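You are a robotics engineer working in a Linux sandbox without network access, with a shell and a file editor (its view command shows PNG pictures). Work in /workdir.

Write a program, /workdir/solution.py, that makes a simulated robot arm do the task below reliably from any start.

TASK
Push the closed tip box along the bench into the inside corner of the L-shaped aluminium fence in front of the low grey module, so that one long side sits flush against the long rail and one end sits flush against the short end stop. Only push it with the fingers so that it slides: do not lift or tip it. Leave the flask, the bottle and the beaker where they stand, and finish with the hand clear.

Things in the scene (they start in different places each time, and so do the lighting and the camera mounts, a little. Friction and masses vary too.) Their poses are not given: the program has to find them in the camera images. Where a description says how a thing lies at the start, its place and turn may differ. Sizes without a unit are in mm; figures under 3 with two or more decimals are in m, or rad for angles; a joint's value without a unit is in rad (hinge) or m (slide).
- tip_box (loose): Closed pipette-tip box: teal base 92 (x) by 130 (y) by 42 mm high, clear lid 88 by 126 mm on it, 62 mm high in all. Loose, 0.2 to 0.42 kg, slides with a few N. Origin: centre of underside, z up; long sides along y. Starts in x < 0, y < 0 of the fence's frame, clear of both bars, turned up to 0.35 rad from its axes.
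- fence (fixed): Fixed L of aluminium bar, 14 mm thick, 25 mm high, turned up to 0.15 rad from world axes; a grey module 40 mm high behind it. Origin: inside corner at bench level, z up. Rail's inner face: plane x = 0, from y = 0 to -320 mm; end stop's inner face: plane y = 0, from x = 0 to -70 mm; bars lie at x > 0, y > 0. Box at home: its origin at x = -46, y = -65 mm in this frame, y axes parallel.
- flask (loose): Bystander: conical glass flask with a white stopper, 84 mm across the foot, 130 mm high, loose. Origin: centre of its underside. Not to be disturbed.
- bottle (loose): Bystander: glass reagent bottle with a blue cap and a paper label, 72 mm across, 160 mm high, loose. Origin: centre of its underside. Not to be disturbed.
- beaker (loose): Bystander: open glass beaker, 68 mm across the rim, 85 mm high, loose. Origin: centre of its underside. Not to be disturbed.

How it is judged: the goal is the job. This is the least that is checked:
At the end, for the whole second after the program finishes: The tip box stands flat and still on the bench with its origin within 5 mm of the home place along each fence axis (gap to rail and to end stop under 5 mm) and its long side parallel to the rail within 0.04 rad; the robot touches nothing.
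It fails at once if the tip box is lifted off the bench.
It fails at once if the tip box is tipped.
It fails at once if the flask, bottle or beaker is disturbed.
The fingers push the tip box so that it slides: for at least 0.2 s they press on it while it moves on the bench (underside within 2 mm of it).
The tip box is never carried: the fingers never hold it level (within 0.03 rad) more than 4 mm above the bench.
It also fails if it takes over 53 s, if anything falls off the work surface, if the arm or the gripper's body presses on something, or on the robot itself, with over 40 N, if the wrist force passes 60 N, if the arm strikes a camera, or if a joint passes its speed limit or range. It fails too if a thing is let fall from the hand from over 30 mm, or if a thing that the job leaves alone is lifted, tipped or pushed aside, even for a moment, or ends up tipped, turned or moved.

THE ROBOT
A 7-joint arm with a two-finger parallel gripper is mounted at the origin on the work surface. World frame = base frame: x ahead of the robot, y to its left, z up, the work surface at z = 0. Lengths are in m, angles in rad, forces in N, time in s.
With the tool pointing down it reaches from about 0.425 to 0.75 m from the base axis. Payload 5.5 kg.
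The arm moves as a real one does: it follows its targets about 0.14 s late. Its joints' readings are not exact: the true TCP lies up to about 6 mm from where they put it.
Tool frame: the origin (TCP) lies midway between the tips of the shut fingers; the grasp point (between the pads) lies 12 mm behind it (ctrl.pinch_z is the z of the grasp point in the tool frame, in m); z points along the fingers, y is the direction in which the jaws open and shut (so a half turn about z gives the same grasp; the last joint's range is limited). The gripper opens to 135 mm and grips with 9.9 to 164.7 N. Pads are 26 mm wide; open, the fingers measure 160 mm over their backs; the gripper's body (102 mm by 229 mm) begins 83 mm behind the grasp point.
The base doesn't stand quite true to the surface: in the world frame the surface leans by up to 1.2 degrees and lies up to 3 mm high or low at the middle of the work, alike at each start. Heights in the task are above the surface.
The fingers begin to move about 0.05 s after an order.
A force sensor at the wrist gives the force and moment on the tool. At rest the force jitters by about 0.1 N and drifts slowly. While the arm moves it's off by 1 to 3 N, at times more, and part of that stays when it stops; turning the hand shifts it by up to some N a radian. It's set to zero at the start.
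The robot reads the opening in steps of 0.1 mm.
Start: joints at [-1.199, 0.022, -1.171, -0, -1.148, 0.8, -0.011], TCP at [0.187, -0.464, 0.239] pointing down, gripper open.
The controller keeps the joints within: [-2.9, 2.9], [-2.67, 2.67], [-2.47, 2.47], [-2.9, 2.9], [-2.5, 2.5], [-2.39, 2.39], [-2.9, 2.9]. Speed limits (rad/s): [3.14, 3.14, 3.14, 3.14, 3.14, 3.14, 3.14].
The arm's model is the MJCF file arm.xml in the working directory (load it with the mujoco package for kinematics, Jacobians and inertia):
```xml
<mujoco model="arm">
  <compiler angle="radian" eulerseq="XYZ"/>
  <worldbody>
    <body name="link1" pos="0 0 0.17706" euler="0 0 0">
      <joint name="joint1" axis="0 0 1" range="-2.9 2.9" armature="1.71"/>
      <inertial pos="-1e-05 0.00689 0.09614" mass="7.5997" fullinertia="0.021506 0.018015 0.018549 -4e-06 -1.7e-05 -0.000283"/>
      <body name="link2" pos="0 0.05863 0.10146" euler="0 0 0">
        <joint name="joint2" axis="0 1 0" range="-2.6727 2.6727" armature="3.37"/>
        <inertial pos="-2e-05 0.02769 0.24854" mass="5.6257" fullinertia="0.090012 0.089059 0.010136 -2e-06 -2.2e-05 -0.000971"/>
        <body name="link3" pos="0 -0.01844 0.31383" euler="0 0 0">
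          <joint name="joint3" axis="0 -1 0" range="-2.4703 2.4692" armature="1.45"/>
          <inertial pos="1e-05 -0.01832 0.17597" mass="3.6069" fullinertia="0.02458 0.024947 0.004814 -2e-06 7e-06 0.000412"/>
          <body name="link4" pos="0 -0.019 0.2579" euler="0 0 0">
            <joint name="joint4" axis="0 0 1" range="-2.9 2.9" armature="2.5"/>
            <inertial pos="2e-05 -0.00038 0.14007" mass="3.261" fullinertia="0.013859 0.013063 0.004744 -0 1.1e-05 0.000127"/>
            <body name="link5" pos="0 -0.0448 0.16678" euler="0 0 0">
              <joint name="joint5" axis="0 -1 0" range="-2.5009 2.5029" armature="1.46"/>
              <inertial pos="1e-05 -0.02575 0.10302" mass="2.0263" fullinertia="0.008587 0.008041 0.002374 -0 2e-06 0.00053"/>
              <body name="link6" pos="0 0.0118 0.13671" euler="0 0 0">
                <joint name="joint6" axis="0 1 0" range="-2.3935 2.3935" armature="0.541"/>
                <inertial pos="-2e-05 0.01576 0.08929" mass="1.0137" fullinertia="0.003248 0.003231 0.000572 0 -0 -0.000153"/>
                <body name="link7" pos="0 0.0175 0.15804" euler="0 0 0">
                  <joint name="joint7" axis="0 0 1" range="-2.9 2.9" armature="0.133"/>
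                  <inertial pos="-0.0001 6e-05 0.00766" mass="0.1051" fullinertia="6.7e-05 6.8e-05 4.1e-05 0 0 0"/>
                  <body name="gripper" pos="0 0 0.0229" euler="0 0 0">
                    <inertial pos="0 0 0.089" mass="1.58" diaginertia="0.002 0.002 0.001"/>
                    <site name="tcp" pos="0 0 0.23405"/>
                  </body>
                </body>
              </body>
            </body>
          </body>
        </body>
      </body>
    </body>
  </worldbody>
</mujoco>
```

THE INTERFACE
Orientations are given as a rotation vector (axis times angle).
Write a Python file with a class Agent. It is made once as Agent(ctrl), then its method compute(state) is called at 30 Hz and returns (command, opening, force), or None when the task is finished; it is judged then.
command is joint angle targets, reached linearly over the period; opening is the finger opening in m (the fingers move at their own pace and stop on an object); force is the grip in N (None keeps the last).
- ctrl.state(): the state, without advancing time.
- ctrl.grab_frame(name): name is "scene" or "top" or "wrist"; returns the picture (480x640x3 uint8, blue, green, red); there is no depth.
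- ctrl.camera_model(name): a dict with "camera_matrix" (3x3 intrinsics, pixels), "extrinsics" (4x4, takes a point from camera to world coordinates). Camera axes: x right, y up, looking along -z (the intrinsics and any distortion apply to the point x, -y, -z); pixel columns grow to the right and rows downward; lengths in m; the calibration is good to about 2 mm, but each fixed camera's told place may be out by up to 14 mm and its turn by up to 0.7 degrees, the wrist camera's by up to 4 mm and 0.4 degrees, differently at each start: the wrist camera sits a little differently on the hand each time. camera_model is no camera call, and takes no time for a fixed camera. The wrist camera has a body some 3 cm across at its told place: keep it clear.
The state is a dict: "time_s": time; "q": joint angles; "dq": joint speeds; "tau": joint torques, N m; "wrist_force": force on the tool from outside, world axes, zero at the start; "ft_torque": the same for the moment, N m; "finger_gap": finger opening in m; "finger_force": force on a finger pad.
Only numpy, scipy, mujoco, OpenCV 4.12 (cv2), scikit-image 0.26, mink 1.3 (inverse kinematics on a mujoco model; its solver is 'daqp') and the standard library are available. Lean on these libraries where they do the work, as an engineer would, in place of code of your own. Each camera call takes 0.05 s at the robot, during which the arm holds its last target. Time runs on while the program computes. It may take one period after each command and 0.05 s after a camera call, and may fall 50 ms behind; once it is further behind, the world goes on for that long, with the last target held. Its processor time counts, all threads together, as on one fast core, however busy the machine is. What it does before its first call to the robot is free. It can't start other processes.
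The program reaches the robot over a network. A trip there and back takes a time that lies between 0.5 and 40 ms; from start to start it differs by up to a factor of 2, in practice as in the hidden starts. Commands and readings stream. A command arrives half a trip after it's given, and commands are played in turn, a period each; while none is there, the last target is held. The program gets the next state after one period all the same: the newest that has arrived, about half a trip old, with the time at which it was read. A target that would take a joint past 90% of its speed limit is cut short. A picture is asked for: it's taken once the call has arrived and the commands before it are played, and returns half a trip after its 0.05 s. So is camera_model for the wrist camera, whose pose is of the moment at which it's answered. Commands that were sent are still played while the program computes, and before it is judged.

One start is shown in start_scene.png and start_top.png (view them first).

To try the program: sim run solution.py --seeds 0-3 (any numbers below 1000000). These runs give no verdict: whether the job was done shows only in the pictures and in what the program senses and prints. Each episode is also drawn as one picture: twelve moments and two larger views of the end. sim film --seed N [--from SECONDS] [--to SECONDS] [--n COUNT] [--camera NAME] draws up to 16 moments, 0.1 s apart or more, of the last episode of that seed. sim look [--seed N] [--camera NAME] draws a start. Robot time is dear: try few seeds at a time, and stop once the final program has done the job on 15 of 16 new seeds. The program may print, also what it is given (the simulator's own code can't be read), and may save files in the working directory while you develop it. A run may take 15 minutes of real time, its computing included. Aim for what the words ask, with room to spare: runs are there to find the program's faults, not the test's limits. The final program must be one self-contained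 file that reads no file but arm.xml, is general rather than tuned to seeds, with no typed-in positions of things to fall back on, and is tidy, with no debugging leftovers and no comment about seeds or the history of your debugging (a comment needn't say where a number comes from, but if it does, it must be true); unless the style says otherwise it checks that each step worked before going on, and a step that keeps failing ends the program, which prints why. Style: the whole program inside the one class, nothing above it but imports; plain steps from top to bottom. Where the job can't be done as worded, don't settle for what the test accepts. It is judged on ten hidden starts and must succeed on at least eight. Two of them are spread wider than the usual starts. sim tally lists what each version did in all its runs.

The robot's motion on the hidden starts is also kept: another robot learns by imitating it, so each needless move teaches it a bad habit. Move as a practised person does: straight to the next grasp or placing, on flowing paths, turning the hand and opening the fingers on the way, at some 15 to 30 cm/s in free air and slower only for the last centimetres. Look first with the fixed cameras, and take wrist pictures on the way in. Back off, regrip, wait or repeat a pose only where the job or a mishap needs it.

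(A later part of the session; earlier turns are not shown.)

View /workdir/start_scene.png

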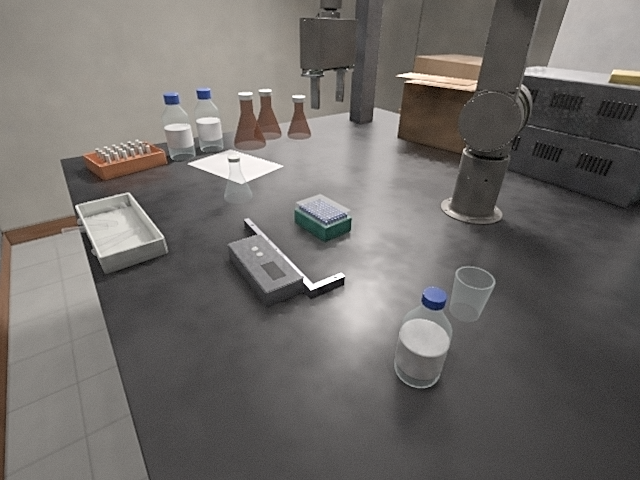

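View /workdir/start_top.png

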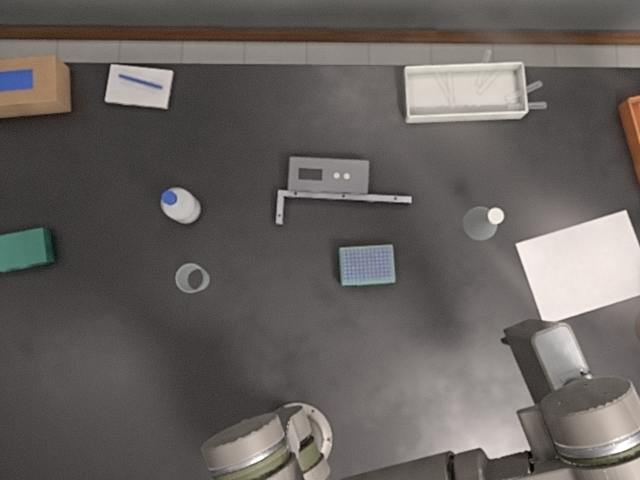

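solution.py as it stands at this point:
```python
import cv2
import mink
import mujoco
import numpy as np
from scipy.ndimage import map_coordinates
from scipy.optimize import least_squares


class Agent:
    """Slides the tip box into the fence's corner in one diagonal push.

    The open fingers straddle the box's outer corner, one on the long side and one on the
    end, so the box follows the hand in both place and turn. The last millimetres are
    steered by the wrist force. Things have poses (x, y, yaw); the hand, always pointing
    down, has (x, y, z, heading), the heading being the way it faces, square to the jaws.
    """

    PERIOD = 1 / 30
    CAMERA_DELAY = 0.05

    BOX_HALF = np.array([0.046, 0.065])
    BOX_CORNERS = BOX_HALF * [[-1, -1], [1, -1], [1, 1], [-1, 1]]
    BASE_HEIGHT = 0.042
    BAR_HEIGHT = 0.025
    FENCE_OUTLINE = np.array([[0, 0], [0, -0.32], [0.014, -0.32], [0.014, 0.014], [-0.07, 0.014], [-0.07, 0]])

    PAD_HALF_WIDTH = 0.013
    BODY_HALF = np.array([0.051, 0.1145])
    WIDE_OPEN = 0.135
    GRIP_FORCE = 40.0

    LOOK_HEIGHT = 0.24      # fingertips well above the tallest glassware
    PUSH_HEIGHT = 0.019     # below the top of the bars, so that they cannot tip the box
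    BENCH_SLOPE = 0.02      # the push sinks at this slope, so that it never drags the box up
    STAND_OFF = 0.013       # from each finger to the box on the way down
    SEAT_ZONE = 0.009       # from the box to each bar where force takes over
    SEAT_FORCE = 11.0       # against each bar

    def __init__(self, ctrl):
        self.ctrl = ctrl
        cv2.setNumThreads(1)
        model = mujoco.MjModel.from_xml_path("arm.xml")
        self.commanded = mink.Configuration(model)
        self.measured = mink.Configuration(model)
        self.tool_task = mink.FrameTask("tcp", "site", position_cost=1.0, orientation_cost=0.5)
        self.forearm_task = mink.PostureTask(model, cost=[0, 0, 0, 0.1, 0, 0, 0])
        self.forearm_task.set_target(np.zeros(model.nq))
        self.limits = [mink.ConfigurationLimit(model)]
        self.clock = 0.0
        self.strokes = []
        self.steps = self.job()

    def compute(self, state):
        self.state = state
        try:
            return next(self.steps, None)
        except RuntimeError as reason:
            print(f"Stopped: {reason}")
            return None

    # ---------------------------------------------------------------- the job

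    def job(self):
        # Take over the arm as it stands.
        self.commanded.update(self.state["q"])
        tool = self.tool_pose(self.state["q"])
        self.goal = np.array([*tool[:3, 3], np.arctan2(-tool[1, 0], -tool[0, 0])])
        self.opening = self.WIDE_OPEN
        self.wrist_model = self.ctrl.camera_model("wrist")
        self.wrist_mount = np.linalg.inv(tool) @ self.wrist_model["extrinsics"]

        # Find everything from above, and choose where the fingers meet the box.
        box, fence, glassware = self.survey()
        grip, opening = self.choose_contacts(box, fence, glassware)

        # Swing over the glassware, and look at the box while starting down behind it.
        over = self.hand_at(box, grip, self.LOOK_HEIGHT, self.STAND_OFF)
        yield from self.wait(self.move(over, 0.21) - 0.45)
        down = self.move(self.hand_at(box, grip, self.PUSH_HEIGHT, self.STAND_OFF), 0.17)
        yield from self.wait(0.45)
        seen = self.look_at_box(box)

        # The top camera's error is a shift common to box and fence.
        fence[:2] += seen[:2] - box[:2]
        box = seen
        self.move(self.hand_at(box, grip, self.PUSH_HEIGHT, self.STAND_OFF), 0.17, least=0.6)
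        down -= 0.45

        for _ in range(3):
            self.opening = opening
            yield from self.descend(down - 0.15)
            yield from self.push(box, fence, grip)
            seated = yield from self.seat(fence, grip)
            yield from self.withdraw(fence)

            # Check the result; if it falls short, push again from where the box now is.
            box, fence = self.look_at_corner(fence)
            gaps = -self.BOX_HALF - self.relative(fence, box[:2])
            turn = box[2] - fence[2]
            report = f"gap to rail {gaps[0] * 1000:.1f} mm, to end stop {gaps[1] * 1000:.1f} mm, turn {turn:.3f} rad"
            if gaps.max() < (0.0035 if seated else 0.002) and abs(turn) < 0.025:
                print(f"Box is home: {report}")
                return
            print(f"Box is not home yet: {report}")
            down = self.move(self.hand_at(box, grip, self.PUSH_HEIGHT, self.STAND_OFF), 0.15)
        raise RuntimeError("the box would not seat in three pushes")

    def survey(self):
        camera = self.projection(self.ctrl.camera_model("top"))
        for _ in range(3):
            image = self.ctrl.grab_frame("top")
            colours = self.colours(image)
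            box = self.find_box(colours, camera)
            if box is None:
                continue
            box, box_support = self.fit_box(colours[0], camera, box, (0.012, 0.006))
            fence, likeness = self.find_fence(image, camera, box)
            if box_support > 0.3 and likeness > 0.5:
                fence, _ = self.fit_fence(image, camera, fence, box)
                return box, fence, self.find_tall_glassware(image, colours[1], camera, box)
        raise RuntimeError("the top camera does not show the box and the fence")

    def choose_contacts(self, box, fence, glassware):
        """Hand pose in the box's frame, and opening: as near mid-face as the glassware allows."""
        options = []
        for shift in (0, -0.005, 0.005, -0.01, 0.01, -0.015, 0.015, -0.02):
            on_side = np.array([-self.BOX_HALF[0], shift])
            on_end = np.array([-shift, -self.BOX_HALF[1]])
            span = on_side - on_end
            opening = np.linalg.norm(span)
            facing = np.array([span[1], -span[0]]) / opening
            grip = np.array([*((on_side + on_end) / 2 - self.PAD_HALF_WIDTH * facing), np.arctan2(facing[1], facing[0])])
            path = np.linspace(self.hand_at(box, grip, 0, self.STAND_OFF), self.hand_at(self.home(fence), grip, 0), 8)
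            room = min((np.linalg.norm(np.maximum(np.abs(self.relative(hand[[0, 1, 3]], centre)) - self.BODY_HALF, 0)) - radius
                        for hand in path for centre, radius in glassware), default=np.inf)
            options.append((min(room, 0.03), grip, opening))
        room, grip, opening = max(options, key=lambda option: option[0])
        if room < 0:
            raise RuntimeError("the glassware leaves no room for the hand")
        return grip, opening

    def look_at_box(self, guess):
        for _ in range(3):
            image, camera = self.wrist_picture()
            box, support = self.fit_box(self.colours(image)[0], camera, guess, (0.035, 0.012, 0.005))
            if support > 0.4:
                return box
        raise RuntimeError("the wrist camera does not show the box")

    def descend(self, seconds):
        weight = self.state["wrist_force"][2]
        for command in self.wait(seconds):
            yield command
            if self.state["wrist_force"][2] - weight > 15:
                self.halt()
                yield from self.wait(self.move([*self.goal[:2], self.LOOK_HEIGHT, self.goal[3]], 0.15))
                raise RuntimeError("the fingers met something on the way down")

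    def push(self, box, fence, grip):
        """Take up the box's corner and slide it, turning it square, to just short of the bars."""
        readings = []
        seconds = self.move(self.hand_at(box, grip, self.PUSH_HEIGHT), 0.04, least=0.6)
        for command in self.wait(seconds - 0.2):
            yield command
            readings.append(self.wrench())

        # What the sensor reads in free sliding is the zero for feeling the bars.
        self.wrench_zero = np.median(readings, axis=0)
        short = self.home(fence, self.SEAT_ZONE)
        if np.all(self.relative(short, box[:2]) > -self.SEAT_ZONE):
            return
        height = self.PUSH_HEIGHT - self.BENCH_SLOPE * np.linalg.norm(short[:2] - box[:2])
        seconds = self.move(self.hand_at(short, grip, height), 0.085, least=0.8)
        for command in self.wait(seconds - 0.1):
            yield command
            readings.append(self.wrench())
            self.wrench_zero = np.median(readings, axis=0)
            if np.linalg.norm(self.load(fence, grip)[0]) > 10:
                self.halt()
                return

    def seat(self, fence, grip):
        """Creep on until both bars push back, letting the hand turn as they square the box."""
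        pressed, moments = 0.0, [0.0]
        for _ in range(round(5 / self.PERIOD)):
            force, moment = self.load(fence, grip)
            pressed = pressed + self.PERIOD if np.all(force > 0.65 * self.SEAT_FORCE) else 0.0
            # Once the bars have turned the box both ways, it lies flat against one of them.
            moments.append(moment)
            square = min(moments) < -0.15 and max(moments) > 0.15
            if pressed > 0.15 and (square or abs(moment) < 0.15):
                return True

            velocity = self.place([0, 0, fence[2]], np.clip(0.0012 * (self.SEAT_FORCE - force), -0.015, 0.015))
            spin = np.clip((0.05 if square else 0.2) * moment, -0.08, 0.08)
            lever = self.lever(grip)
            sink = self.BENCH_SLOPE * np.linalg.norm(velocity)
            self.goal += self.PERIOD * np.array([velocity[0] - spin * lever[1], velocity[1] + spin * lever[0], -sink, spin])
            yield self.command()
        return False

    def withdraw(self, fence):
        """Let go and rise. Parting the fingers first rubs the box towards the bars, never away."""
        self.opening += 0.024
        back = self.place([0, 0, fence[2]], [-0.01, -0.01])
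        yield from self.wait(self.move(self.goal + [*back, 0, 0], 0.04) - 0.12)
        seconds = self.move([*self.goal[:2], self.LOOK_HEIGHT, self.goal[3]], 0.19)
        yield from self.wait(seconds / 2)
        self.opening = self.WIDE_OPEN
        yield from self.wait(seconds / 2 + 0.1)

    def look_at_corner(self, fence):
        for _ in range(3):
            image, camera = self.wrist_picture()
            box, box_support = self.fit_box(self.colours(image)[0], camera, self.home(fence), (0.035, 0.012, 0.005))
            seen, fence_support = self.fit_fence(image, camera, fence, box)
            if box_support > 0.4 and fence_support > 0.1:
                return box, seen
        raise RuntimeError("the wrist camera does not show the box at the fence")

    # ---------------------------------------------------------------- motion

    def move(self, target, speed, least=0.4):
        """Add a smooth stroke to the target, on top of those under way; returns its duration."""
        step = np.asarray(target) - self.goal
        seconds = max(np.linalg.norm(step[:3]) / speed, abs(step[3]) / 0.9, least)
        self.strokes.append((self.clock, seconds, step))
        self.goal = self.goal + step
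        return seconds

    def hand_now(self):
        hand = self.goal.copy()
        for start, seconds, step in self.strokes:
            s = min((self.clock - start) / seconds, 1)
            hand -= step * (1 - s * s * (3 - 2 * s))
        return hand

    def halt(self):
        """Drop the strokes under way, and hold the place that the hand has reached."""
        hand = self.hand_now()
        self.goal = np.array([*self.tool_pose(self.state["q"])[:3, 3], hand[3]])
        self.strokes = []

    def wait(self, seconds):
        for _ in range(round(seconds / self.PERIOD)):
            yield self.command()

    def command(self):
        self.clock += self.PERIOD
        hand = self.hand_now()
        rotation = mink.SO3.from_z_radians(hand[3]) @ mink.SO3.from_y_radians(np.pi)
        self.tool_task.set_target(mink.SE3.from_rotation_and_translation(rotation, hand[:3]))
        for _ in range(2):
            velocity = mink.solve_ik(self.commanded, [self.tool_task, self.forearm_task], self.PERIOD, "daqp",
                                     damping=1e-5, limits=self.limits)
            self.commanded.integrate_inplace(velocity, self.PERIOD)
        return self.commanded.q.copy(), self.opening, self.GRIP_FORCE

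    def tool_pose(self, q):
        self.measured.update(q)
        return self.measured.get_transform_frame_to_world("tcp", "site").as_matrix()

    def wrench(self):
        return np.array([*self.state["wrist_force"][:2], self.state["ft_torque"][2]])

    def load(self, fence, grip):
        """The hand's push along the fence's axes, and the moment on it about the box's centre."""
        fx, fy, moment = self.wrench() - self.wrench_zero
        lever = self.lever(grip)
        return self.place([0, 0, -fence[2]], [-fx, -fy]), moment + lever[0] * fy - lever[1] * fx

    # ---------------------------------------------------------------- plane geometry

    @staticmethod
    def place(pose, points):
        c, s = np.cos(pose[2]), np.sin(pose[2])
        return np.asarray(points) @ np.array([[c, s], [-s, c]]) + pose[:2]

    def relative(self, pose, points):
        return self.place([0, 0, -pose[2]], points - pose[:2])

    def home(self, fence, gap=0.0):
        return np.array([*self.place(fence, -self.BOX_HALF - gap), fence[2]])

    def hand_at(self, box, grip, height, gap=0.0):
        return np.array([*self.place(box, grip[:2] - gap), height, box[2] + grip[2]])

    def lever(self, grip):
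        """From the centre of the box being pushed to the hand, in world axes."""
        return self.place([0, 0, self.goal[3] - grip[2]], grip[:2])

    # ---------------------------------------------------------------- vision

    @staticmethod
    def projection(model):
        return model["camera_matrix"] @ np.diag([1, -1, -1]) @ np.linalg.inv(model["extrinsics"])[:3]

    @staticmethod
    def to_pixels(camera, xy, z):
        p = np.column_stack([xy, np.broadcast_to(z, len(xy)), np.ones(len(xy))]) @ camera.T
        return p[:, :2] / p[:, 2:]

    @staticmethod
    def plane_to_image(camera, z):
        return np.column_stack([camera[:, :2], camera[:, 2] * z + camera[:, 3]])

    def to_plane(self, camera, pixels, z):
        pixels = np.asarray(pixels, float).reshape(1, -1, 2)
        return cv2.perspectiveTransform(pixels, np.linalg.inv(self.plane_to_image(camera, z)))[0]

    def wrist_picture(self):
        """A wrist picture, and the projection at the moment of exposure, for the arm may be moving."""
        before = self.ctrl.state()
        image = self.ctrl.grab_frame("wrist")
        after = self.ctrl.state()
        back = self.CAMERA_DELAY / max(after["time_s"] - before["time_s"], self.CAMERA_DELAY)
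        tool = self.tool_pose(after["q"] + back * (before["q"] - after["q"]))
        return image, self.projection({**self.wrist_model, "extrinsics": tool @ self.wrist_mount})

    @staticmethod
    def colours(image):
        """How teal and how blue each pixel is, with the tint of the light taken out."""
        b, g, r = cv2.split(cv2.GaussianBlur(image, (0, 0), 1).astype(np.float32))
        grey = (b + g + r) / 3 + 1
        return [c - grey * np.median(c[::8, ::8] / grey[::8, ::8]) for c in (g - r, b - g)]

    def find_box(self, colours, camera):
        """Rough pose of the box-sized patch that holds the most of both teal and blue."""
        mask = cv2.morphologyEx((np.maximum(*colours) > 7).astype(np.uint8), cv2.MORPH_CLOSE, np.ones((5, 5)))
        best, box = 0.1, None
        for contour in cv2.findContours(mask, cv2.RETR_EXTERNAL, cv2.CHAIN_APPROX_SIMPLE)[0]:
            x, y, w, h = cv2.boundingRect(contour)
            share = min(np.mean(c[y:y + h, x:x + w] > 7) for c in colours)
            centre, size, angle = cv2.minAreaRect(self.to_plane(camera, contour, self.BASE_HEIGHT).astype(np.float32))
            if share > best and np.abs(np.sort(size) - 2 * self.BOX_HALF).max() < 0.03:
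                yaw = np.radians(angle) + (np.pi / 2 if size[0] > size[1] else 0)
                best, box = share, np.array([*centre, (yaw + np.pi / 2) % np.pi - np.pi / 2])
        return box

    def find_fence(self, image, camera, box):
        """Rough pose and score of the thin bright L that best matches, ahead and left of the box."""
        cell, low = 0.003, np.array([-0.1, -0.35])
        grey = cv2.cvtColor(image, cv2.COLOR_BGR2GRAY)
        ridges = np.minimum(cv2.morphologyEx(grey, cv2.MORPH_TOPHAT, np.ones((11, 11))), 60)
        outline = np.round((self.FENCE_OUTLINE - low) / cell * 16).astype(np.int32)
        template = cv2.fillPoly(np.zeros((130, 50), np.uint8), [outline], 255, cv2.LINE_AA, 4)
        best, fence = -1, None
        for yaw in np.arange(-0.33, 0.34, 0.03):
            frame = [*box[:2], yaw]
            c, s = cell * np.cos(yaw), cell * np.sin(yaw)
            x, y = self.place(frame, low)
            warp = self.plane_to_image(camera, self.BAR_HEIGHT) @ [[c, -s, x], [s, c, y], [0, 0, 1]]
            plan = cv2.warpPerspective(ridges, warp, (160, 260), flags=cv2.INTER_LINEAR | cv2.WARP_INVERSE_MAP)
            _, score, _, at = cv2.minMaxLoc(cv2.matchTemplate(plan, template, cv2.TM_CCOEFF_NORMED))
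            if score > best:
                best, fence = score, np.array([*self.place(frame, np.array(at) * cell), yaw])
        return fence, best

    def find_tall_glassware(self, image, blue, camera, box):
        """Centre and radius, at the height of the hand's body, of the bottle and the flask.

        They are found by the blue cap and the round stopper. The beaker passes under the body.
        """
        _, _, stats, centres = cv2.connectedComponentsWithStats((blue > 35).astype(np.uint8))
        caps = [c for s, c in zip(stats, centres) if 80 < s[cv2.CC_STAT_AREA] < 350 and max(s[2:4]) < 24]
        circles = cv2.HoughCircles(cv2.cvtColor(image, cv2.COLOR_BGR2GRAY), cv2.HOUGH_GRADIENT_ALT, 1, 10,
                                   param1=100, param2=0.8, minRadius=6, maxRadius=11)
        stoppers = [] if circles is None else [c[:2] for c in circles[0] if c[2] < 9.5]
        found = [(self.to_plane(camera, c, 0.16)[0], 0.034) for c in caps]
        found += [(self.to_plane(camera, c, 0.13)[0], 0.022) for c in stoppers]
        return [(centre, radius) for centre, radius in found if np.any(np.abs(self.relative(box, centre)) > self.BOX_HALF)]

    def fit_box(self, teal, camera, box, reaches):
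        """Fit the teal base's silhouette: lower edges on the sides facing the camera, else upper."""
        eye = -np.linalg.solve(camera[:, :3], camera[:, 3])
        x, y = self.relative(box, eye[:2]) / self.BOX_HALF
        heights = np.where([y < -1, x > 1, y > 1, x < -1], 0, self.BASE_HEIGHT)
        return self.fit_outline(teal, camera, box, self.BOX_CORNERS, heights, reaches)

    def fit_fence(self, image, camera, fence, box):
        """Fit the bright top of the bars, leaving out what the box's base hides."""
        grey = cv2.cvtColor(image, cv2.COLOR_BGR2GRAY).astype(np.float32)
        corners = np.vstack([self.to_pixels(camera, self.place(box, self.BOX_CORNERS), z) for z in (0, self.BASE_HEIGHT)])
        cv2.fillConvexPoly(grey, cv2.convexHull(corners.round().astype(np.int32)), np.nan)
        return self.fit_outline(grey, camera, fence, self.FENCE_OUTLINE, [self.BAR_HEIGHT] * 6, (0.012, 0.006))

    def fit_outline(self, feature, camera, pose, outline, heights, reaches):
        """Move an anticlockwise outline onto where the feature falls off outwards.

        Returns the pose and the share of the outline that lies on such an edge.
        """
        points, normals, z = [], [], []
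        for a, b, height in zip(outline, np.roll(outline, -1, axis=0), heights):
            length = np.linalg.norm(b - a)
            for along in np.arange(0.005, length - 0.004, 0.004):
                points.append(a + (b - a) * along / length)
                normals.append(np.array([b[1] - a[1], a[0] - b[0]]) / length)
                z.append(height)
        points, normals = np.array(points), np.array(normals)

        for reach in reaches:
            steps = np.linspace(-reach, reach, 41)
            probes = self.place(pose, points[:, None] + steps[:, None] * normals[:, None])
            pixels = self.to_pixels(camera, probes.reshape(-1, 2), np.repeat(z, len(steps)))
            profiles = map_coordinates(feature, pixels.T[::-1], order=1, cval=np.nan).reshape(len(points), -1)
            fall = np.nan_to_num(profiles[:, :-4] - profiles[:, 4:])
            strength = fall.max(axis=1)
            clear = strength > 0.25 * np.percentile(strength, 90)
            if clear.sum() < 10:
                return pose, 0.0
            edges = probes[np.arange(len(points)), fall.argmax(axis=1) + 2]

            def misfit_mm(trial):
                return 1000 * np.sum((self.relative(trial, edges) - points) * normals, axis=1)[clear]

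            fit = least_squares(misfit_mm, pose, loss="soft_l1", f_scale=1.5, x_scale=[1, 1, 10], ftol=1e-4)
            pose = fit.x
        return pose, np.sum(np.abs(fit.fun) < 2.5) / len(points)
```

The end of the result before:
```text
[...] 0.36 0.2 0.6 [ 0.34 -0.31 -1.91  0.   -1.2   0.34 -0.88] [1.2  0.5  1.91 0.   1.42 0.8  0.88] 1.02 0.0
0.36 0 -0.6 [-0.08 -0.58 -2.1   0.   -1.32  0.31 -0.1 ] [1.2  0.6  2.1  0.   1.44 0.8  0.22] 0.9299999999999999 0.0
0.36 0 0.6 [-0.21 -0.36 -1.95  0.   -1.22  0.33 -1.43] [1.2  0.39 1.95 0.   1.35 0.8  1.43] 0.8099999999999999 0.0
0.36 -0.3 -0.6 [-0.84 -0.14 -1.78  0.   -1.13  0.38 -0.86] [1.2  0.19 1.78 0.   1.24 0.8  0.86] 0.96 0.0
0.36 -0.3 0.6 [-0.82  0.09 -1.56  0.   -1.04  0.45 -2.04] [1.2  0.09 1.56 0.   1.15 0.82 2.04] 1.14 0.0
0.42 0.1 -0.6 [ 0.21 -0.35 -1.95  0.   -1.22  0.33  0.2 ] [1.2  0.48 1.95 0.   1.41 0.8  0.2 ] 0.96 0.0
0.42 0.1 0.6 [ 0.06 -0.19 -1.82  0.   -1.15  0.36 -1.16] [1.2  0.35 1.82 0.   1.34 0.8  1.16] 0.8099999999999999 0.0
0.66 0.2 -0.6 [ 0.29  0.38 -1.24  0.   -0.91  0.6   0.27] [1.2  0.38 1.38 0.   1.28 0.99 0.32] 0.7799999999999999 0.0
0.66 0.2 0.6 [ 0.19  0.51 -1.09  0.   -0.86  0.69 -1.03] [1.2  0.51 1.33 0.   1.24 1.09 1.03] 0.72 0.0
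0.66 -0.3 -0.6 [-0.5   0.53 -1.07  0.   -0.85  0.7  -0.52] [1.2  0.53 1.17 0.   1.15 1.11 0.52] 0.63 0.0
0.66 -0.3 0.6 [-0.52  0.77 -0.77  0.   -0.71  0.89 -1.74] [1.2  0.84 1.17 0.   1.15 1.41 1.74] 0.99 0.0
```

```bash
cd /workdir; python - <<'E'
s=open('solution.py').read()
def rep(a,b):
    global s
    assert s.count(a)==1,a
    s=s.replace(a,b)
def block(a,b,new):
    global s
    i=s.index(a);j=s.index(b,i);s=s[:i]+new+s[j:]
rep("        down = self.move(self.hand_at(box, grip, self.PUSH_HEIGHT, self.STAND_OFF), 0.17)\n","        landing = self.clock + self.move(self.hand_at(box, grip, self.PUSH_HEIGHT, self.STAND_OFF), 0.17)\n")
rep("        down -= 0.45\n","")
rep("down = self.move(self.hand_at(box, grip, self.PUSH_HEIGHT, self.STAND_OFF), 0.15)","landing = self.clock + self.move(self.hand_at(box, grip, self.PUSH_HEIGHT, self.STAND_OFF), 0.15)")
rep('''            self.opening = opening
            yield from self.descend(down - 0.15)''','''            # Come down astride the box's corner, push it home, and let go.
            self.opening = opening
            yield from self.descend(landing - self.clock - 0.15)''')
rep("(0.0035 if seated else 0.002) and abs(turn) < 0.025","(0.004 if seated else 0.002) and abs(turn) < 0.025")
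rep("self.fit_box(self.colours(image)[0], camera, guess, (0.035, 0.012, 0.005))","self.fit_box_close(image, camera, guess)")
rep("self.fit_box(self.colours(image)[0], camera, self.home(fence), (0.035, 0.012, 0.005))","self.fit_box_close(image, camera, self.home(fence))")
rep("fence_support > 0.1","fence_support > 0.2")
rep('''        weight = self.state["wrist_force"][2]
''','''        """Let the strokes run on, but back out if the fingers land on something."""
''')
rep('[2] - weight > 15','[2] > 18')
rep("for command in self.wait(seconds - 0.2):","for command in self.descend(seconds - 0.2):")
rep('''    def fit_fence(''','''    def fit_box_close(self, image, camera, guess):
        """The same in a wrist picture, where sides in shadow show and must count as teal too."""
        grey = cv2.GaussianBlur(cv2.cvtColor(image, cv2.COLOR_BGR2GRAY), (0, 0), 1).astype(np.float32)
        return self.fit_box(self.colours(image)[0] / (grey + 40), camera, guess, (0.045, 0.02, 0.005))

    def fit_fence(''')
rep('''        hand = self.hand_now()
        self.goal = np.array([*self.tool_pose(self.state["q"])[:3, 3], hand[3]])''','''        self.goal = np.array([*self.tool_pose(self.state["q"])[:3, 3], self.hand_now()[3]])''')
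rep("    def survey(self):\n",'    def survey(self):\n        """Poses of the box and the fence, and the tall glassware, from the top camera."""\n')
open('solution.py','w').write(s)
E
sed -n 1,215p solution.py; sim run solution.py --seeds 1000-1007
```

```text
import cv2
import mink
import mujoco
import numpy as np
from scipy.ndimage import map_coordinates
from scipy.optimize import least_squares


class Agent:
    """Slides the tip box into the fence's corner in one diagonal push.

    The open fingers straddle the box's outer corner, one on the long side and one on the
    end, so the box follows the hand in both place and turn. The last millimetres are
    steered by the wrist force. Things have poses (x, y, yaw); the hand, always pointing
    down, has (x, y, z, heading), the heading being the way it faces, square to the jaws.
    """

    PERIOD = 1 / 30
    CAMERA_DELAY = 0.05

    BOX_HALF = np.array([0.046, 0.065])
    BOX_CORNERS = BOX_HALF * [[-1, -1], [1, -1], [1, 1], [-1, 1]]
    BASE_HEIGHT = 0.042
    BAR_HEIGHT = 0.025
    FENCE_OUTLINE = np.array([[0, 0], [0, -0.32], [0.014, -0.32], [0.014, 0.014], [-0.07, 0.014], [-0.07, 0]])

    PAD_HALF_WIDTH = 0.013
    BODY_HALF = np.array([0.051, 0.1145])
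    WIDE_OPEN = 0.135
    GRIP_FORCE = 40.0

    LOOK_HEIGHT = 0.24      # fingertips well above the tallest glassware
    PUSH_HEIGHT = 0.019     # below the top of the bars, so that they cannot tip the box
    BENCH_SLOPE = 0.02      # the push sinks at this slope, so that it never drags the box up
    STAND_OFF = 0.013       # from each finger to the box on the way down
    SEAT_ZONE = 0.009       # from the box to each bar where force takes over
    SEAT_FORCE = 11.0       # against each bar

    def __init__(self, ctrl):
        self.ctrl = ctrl
        cv2.setNumThreads(1)
        model = mujoco.MjModel.from_xml_path("arm.xml")
        self.commanded = mink.Configuration(model)
        self.measured = mink.Configuration(model)
        self.tool_task = mink.FrameTask("tcp", "site", position_cost=1.0, orientation_cost=0.5)
        self.forearm_task = mink.PostureTask(model, cost=[0, 0, 0, 0.1, 0, 0, 0])
        self.forearm_task.set_target(np.zeros(model.nq))
        self.limits = [mink.ConfigurationLimit(model)]
        self.clock = 0.0
        self.strokes = []
        self.steps = self.job()

    def compute(self, state):
        self.state = state
        try:
            return next(self.steps, None)
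        except RuntimeError as reason:
            print(f"Stopped: {reason}")
            return None

    # ---------------------------------------------------------------- the job

    def job(self):
        # Take over the arm as it stands.
        self.commanded.update(self.state["q"])
        tool = self.tool_pose(self.state["q"])
        self.goal = np.array([*tool[:3, 3], np.arctan2(-tool[1, 0], -tool[0, 0])])
        self.opening = self.WIDE_OPEN
        self.wrist_model = self.ctrl.camera_model("wrist")
        self.wrist_mount = np.linalg.inv(tool) @ self.wrist_model["extrinsics"]

        # Find everything from above, and choose where the fingers meet the box.
        box, fence, glassware = self.survey()
        grip, opening = self.choose_contacts(box, fence, glassware)

        # Swing over the glassware, and look at the box while starting down behind it.
        over = self.hand_at(box, grip, self.LOOK_HEIGHT, self.STAND_OFF)
        yield from self.wait(self.move(over, 0.21) - 0.45)
        landing = self.clock + self.move(self.hand_at(box, grip, self.PUSH_HEIGHT, self.STAND_OFF), 0.17)
        yield from self.wait(0.45)
        seen = self.look_at_box(box)

        # The top camera's error is a shift common to box and fence.
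        fence[:2] += seen[:2] - box[:2]
        box = seen
        self.move(self.hand_at(box, grip, self.PUSH_HEIGHT, self.STAND_OFF), 0.17, least=0.6)

        for _ in range(3):
            # Come down astride the box's corner, push it home, and let go.
            self.opening = opening
            yield from self.descend(landing - self.clock - 0.15)
            yield from self.push(box, fence, grip)
            seated = yield from self.seat(fence, grip)
            yield from self.withdraw(fence)

            # Check the result; if it falls short, push again from where the box now is.
            box, fence = self.look_at_corner(fence)
            gaps = -self.BOX_HALF - self.relative(fence, box[:2])
            turn = box[2] - fence[2]
            report = f"gap to rail {gaps[0] * 1000:.1f} mm, to end stop {gaps[1] * 1000:.1f} mm, turn {turn:.3f} rad"
            if gaps.max() < (0.004 if seated else 0.002) and abs(turn) < 0.025:
                print(f"Box is home: {report}")
                return
            print(f"Box is not home yet: {report}")
            landing = self.clock + self.move(self.hand_at(box, grip, self.PUSH_HEIGHT, self.STAND_OFF), 0.15)
        raise RuntimeError("the box would not seat in three pushes")

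    def survey(self):
        """Poses of the box and the fence, and the tall glassware, from the top camera."""
        camera = self.projection(self.ctrl.camera_model("top"))
        for _ in range(3):
            image = self.ctrl.grab_frame("top")
            colours = self.colours(image)
            box = self.find_box(colours, camera)
            if box is None:
                continue
            box, box_support = self.fit_box(colours[0], camera, box, (0.012, 0.006))
            fence, likeness = self.find_fence(image, camera, box)
            if box_support > 0.3 and likeness > 0.5:
                fence, _ = self.fit_fence(image, camera, fence, box)
                return box, fence, self.find_tall_glassware(image, colours[1], camera, box)
        raise RuntimeError("the top camera does not show the box and the fence")

    def choose_contacts(self, box, fence, glassware):
        """Hand pose in the box's frame, and opening: as near mid-face as the glassware allows."""
        options = []
        for shift in (0, -0.005, 0.005, -0.01, 0.01, -0.015, 0.015, -0.02):
            on_side = np.array([-self.BOX_HALF[0], shift])
            on_end = np.array([-shift, -self.BOX_HALF[1]])
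            span = on_side - on_end
            opening = np.linalg.norm(span)
            facing = np.array([span[1], -span[0]]) / opening
            grip = np.array([*((on_side + on_end) / 2 - self.PAD_HALF_WIDTH * facing), np.arctan2(facing[1], facing[0])])
            path = np.linspace(self.hand_at(box, grip, 0, self.STAND_OFF), self.hand_at(self.home(fence), grip, 0), 8)
            room = min((np.linalg.norm(np.maximum(np.abs(self.relative(hand[[0, 1, 3]], centre)) - self.BODY_HALF, 0)) - radius
                        for hand in path for centre, radius in glassware), default=np.inf)
            options.append((min(room, 0.03), grip, opening))
        room, grip, opening = max(options, key=lambda option: option[0])
        if room < 0:
            raise RuntimeError("the glassware leaves no room for the hand")
        return grip, opening

    def look_at_box(self, guess):
        for _ in range(3):
            image, camera = self.wrist_picture()
            box, support = self.fit_box_close(image, camera, guess)
            if support > 0.4:
                return box
        raise RuntimeError("the wrist camera does not show the box")

    def descend(self, seconds):
        """Let the strokes run on, but back out if the fingers land on something."""
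        for command in self.wait(seconds):
            yield command
            if self.state["wrist_force"][2] > 18:
                self.halt()
                yield from self.wait(self.move([*self.goal[:2], self.LOOK_HEIGHT, self.goal[3]], 0.15))
                raise RuntimeError("the fingers met something on the way down")

    def push(self, box, fence, grip):
        """Take up the box's corner and slide it, turning it square, to just short of the bars."""
        readings = []
        seconds = self.move(self.hand_at(box, grip, self.PUSH_HEIGHT), 0.04, least=0.6)
        for command in self.descend(seconds - 0.2):
            yield command
            readings.append(self.wrench())

        # What the sensor reads in free sliding is the zero for feeling the bars.
        self.wrench_zero = np.median(readings, axis=0)
        short = self.home(fence, self.SEAT_ZONE)
        if np.all(self.relative(short, box[:2]) > -self.SEAT_ZONE):
            return
        height = self.PUSH_HEIGHT - self.BENCH_SLOPE * np.linalg.norm(short[:2] - box[:2])
        seconds = self.move(self.hand_at(short, grip, height), 0.085, least=0.8)
        for command in self.wait(seconds - 0.1):
            yield command
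            readings.append(self.wrench())
            self.wrench_zero = np.median(readings, axis=0)
            if np.linalg.norm(self.load(fence, grip)[0]) > 10:
                self.halt()
                return

    def seat(self, fence, grip):
        """Creep on until both bars push back, letting the hand turn as they square the box."""
        pressed, moments = 0.0, [0.0]
        for _ in range(round(5 / self.PERIOD)):
            force, moment = self.load(fence, grip)
            pressed = pressed + self.PERIOD if np.all(force > 0.65 * self.SEAT_FORCE) else 0.0
            # Once the bars have turned the box both ways, it lies flat against one of them.
            moments.append(moment)
            square = min(moments) < -0.15 and max(moments) > 0.15
            if pressed > 0.15 and (square or abs(moment) < 0.15):
                return True

            velocity = self.place([0, 0, fence[2]], np.clip(0.0012 * (self.SEAT_FORCE - force), -0.015, 0.015))
            spin = np.clip((0.05 if square else 0.2) * moment, -0.08, 0.08)
            lever = self.lever(grip)
            sink = self.BENCH_SLOPE * np.linalg.norm(velocity)
            self.goal += self.PERIOD * np.array([velocity[0] - spin * lever[1], velocity[1] + spin * lever[0], -sink, spin])
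            yield self.command()
        return False

    def withdraw(self, fence):
        """Let go and rise. Parting the fingers first rubs the box towards the bars, never away."""
        self.opening += 0.024
        back = self.place([0, 0, fence[2]], [-0.01, -0.01])
        yield from self.wait(self.move(self.goal + [*back, 0, 0], 0.04) - 0.12)
        seconds = self.move([*self.goal[:2], self.LOOK_HEIGHT, self.goal[3]], 0.19)
        yield from self.wait(seconds / 2)
        self.opening = self.WIDE_OPEN
        yield from self.wait(seconds / 2 + 0.1)

    def look_at_corner(self, fence):
        for _ in range(3):
            image, camera = self.wrist_picture()
seed 1000: ran (9.85 s, 0.09 s of it while the program computed)
  peaks (forces smoothed over 0.04 s; joint_speed as a share of its limit): {'wrist_N': 21.05, 'joint_speed': 0.23}
  printed:
    Box is home: gap to rail -0.0 mm, to end stop -0.0 mm, turn 0.000 rad
seed 1001: ran (9.51 s, 0.06 s of it while the program computed)
  peaks (forces smoothed over 0.04 s; joint_speed as a share of its limit): {'wrist_N': 18.61, 'joint_speed': 0.25}
  printed:
    Box is home: gap to rail 0.2 mm, to end stop 0.4 mm, turn 0.002 rad
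seed 1002: ran (8.88 s, 0.1 s of it while the program computed)
  peaks (forces smoothed over 0.04 s; joint_speed as a share of its limit): {'wrist_N': 19.37, 'joint_speed': 0.23}
  printed:
    Box is home: gap to rail 0.5 mm, to end stop 0.8 mm, turn 0.000 rad
seed 1003: ran (8.99 s)
  peaks (forces smoothed over 0.04 s; joint_speed as a share of its limit): {'wrist_N': 20.08, 'joint_speed': 0.23}
  printed:
    Box is home: gap to rail -0.5 mm, to end stop -0.3 mm, turn -0.006 rad
seed 1004: ran (8.67 s)
  peaks (forces smoothed over 0.04 s; joint_speed as a share of its limit): {'wrist_N': 20.24, 'joint_speed': 0.24}
  printed:
    Box is home: gap to rail 0.8 mm, to end stop 1.6 mm, turn 0.002 rad
seed 1005: ran (9.81 s)
  peaks (forces smoothed over 0.04 s; joint_speed as a share of its limit): {'wrist_N': 21.62, 'joint_speed': 0.24}
  printed:
    Box is home: gap to rail 0.1 mm, to end stop 0.0 mm, turn -0.005 rad
seed 1006: ran (9.67 s, 0.07 s of it while the program computed)
  peaks (forces smoothed over 0.04 s; joint_speed as a share of its limit): {'wrist_N': 19.71, 'joint_speed': 0.24}
  printed:
    Box is home: gap to rail -0.6 mm, to end stop -0.8 mm, turn -0.006 rad
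seed 1007: ran (9.38 s)
  peaks (forces smoothed over 0.04 s; joint_speed as a share of its limit): {'wrist_N': 20.04, 'joint_speed': 0.23}
  printed:
    Box is home: gap to rail -0.3 mm, to end stop -0.2 mm, turn -0.006 rad
seed 1000 drawn, picture: /workdir/pics/film_37_1000.png
seed 1001 drawn, picture: /workdir/pics/film_37_1001.png
seed 1002 drawn, picture: /workdir/pics/film_37_1002.png
seed 1003 drawn, picture: /workdir/pics/film_37_1003.png
seed 1004 drawn, picture: /workdir/pics/film_37_1004.png
seed 1005 drawn, picture: /workdir/pics/film_37_1005.png
seed 1006 drawn, picture: /workdir/pics/film_37_1006.png
seed 1007 drawn, picture: /workdir/pics/film_37_1007.png
8 run
```

```bash
cd /workdir; sim run solution.py --seeds 1008-1015 | grep -v drawn; sim film --seed 1000 --n 2 --camera scene; sim film --seed 1003 --from 2.5 --to 7.5 --n 12 --camera wrist; sim tally; python -c "
import cv2,glob,numpy as np
F=[glob.glob(f'pics/film_*_{s}.png')[0] for s in range(1000,1016)]
I=[]
for f in F:
  m=cv2.imread(f); I.append(np.hstack([m[:225,:300],m[450:675,900:],cv2.resize(m[675:,:600],(300,225),interpolation=3)]))
cv2.imwrite('pics/z.png',np.vstack([np.hstack(I[i:i+2]) for i in range(0,16,2)]))"
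```

View /workdir/pics/z.png

```text
seed 1008: ran (8.96 s, 0.07 s of it while the program computed)
  peaks (forces smoothed over 0.04 s; joint_speed as a share of its limit): {'wrist_N': 19.93, 'joint_speed': 0.22}
  printed:
    Box is home: gap to rail 0.3 mm, to end stop 0.8 mm, turn -0.002 rad
seed 1009: ran (8.93 s, 0.05 s of it while the program computed)
  peaks (forces smoothed over 0.04 s; joint_speed as a share of its limit): {'wrist_N': 19.55, 'joint_speed': 0.25}
  printed:
    Box is home: gap to rail -0.2 mm, to end stop -0.1 mm, turn -0.003 rad
seed 1010: ran (9.55 s)
  peaks (forces smoothed over 0.04 s; joint_speed as a share of its limit): {'wrist_N': 18.06, 'joint_speed': 0.24}
  printed:
    Box is home: gap to rail -0.4 mm, to end stop -0.8 mm, turn -0.001 rad
seed 1011: ran (9.71 s, 0.07 s of it while the program computed)
  peaks (forces smoothed over 0.04 s; joint_speed as a share of its limit): {'wrist_N': 22.58, 'joint_speed': 0.26}
  printed:
    Box is home: gap to rail -1.0 mm, to end stop 0.1 mm, turn -0.003 rad
seed 1012: ran (9.54 s)
  peaks (forces smoothed over 0.04 s; joint_speed as a share of its limit): {'wrist_N': 18.02, 'joint_speed': 0.22}
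  printed:
    Box is home: gap to rail -0.4 mm, to end stop 0.2 mm, turn -0.001 rad
seed 1013: ran (9.54 s)
  peaks (forces smoothed over 0.04 s; joint_speed as a share of its limit): {'wrist_N': 21.69, 'joint_speed': 0.23}
  printed:
    Box is home: gap to rail -0.4 mm, to end stop -0.0 mm, turn -0.007 rad
seed 1014: ran (9.68 s)
  peaks (forces smoothed over 0.04 s; joint_speed as a share of its limit): {'wrist_N': 18.39, 'joint_speed': 0.27}
  printed:
    Box is home: gap to rail -0.1 mm, to end stop 0.1 mm, turn -0.003 rad
seed 1015: ran (10.23 s, 0.06 s of it while the program computed)
  peaks (forces smoothed over 0.04 s; joint_speed as a share of its limit): {'wrist_N': 22.64, 'joint_speed': 0.25}
  printed:
    Box is home: gap to rail 0.3 mm, to end stop 0.1 mm, turn -0.003 rad
8 run
picture: /workdir/pics/part_0_1000.png
picture: /workdir/pics/part_1_1003.png
version 1, grab.py: 12 runs, on seeds 0-11; peak wrist force 0 N, highest fall 0 mm, largest shift of a thing to be left alone 0 mm
version 2, dev.py: 1 runs, on seeds 0; peak wrist force 20 N, highest fall 0 mm, largest shift of a thing to be left alone 0 mm
version 3, dev.py: 4 runs, on seeds 1-2,7,10; peak wrist force 39 N, highest fall 0 mm, largest shift of a thing to be left alone 0 mm
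version 4, dev.py: 4 runs, on seeds 1-2,7,10; peak wrist force 24 N, highest fall 0 mm, largest shift of a thing to be left alone 0 mm
version 5, dev.py: 4 runs, on seeds 10,20-22; peak wrist force 22 N, highest fall 0 mm, largest shift of a thing to be left alone 0 mm
version 6, devA.py: 1 runs, on seeds 23; peak wrist force 18 N, highest fall 0 mm, largest shift of a thing to be left alone 0 mm
version 7, devB.py: 2 runs, on seeds 24,26; peak wrist force 23 N, highest fall 0 mm, largest shift of a thing to be left alone 0 mm
version 8, devC.py: 1 runs, on seeds 25; peak wrist force 16 N, highest fall 0 mm, largest shift of a thing to be left alone 0 mm
version 9, solution.py as it stands: 16 runs, on seeds 1000-1015; peak wrist force 23 N, highest fall 0 mm, largest shift of a thing to be left alone 0 mm
```

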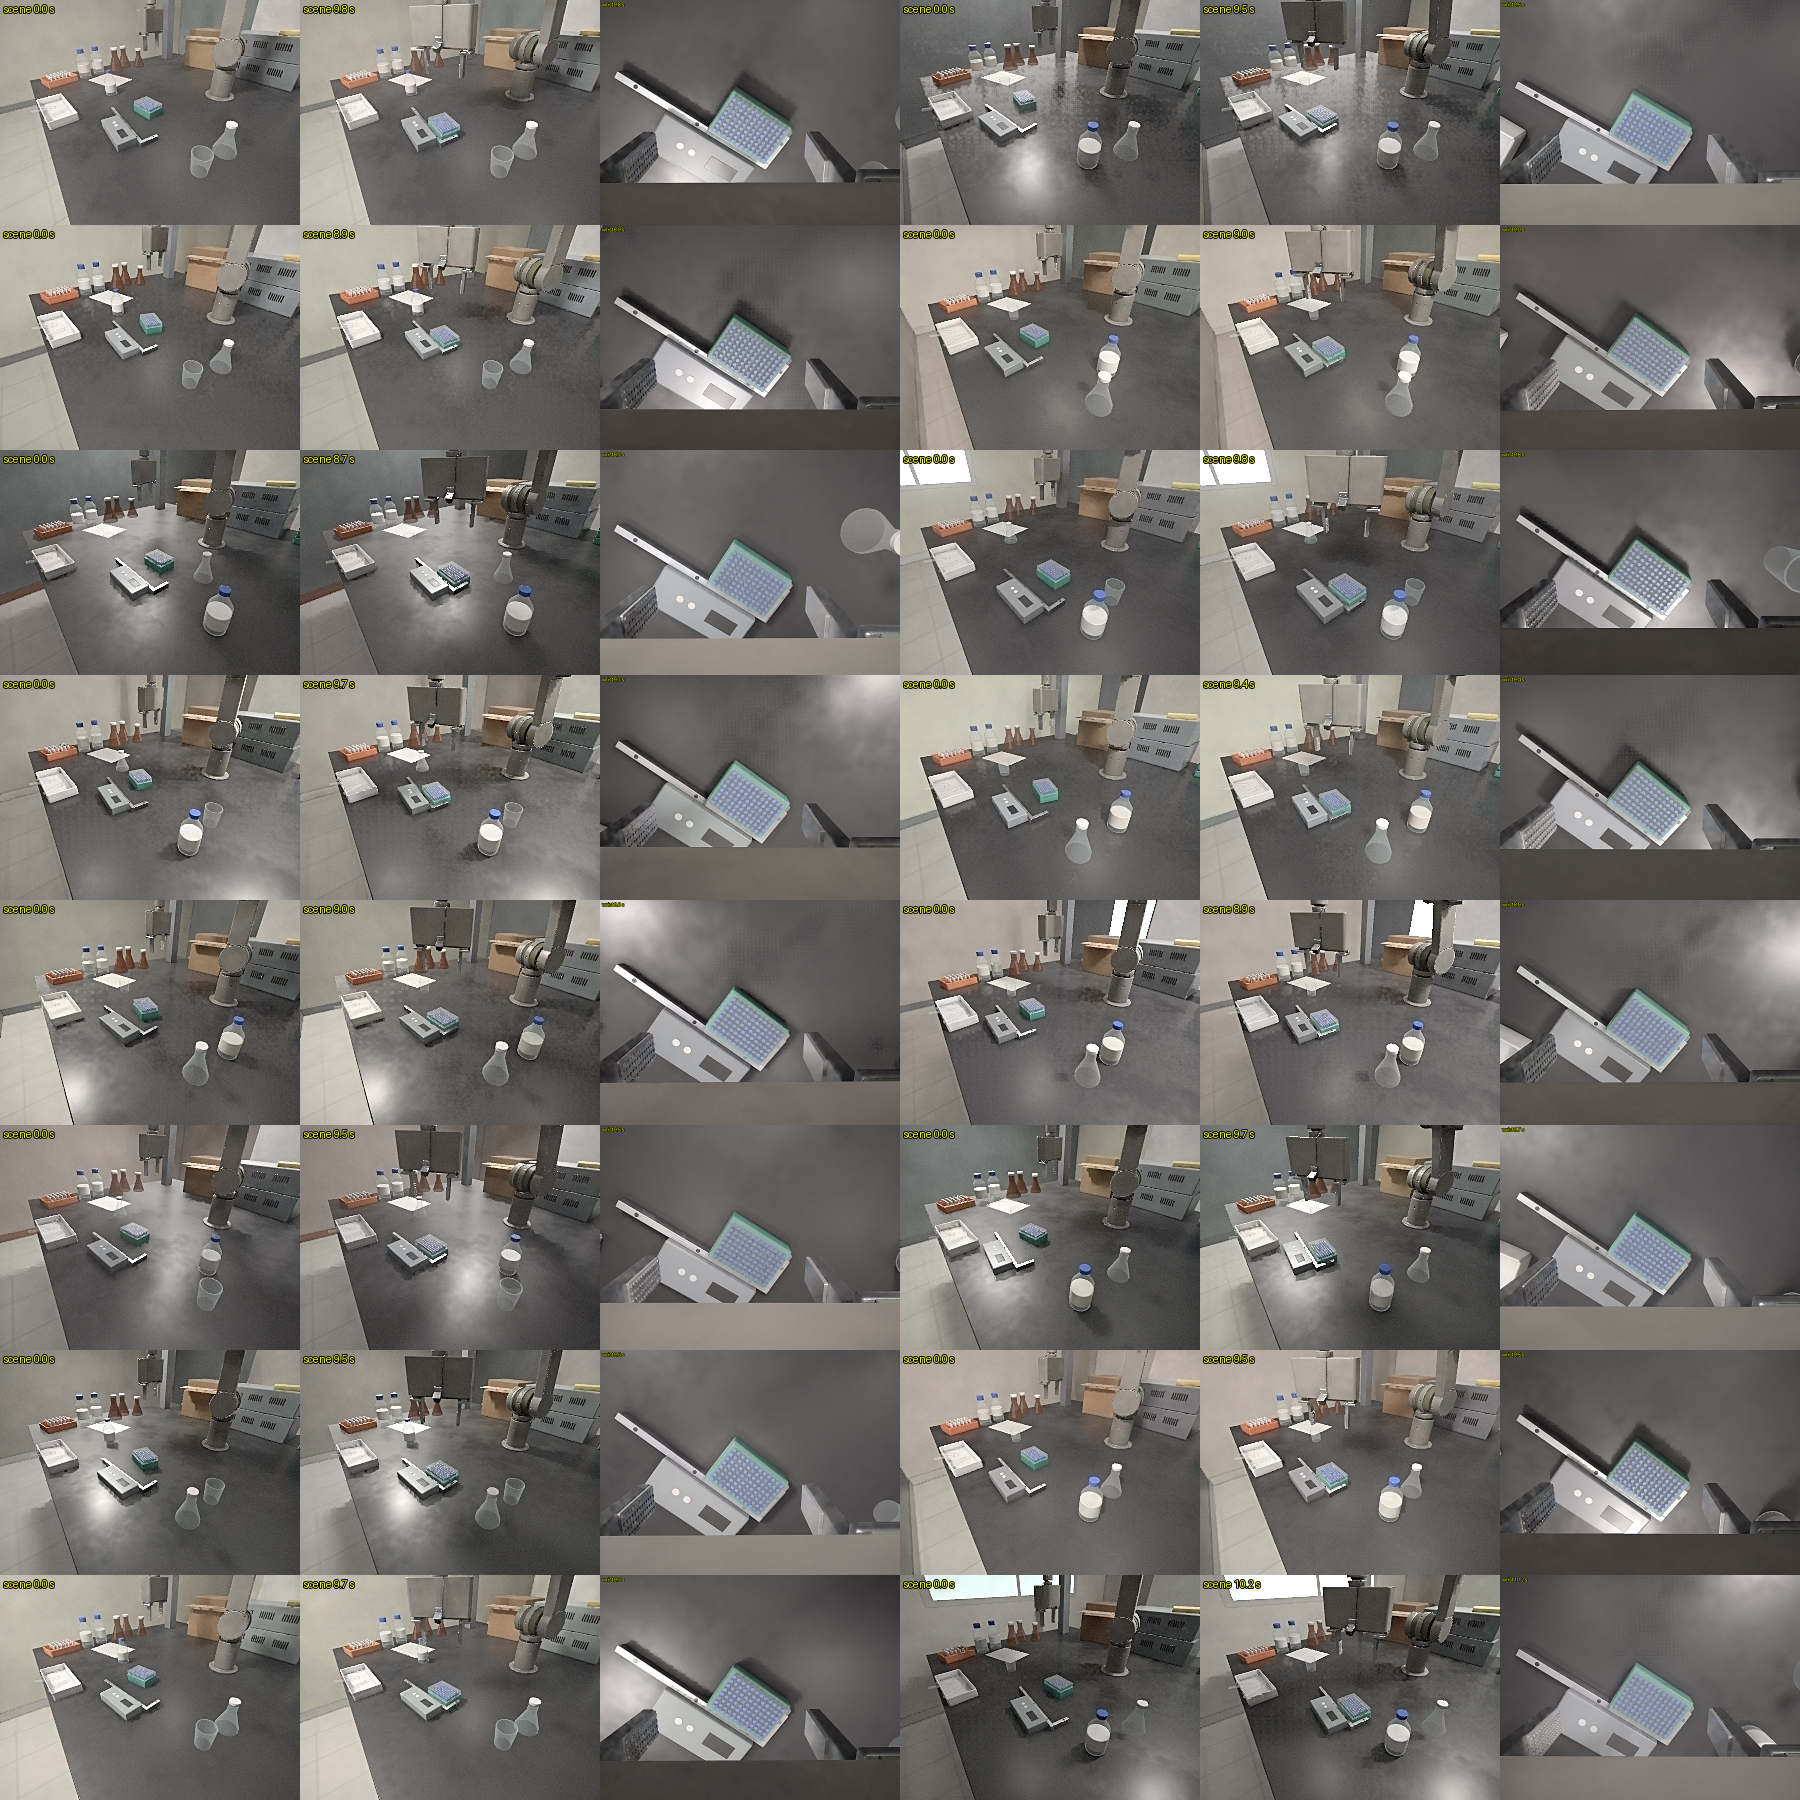

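View /workdir/pics/part_1_1003.png

```bash
cd /workdir; rm -rf data looks old runs R.pkl __pycache__ grab.py per.py tper.py t2.py clr.py dev*.py show.py wp.py tim.py gaps.py cl.py stress.py; ls; grep -n -i -E "seed|dbg|debug|pickle" solution.py; sim tally | tail -1
```

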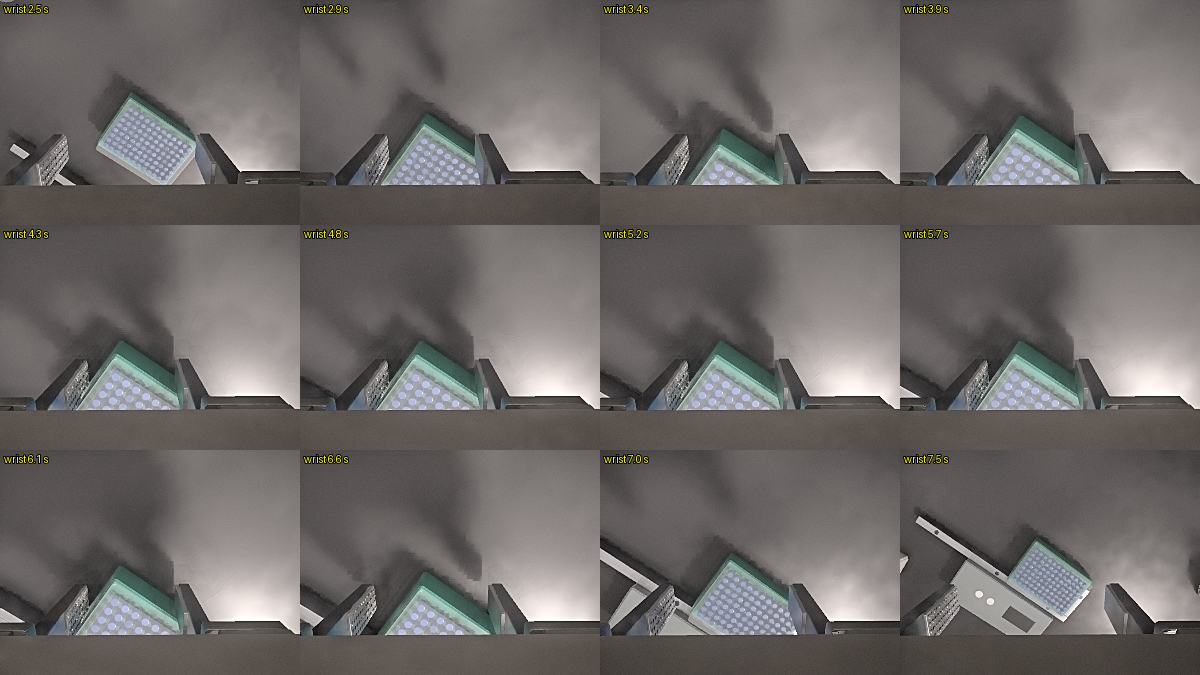

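```text
arm.xml
pics
solution.py
start_scene.png
start_top.png
version 9, solution.py as it stands: 16 runs, on seeds 1000-1015; peak wrist force 23 N, highest fall 0 mm, largest shift of a thing to be left alone 0 mm
```

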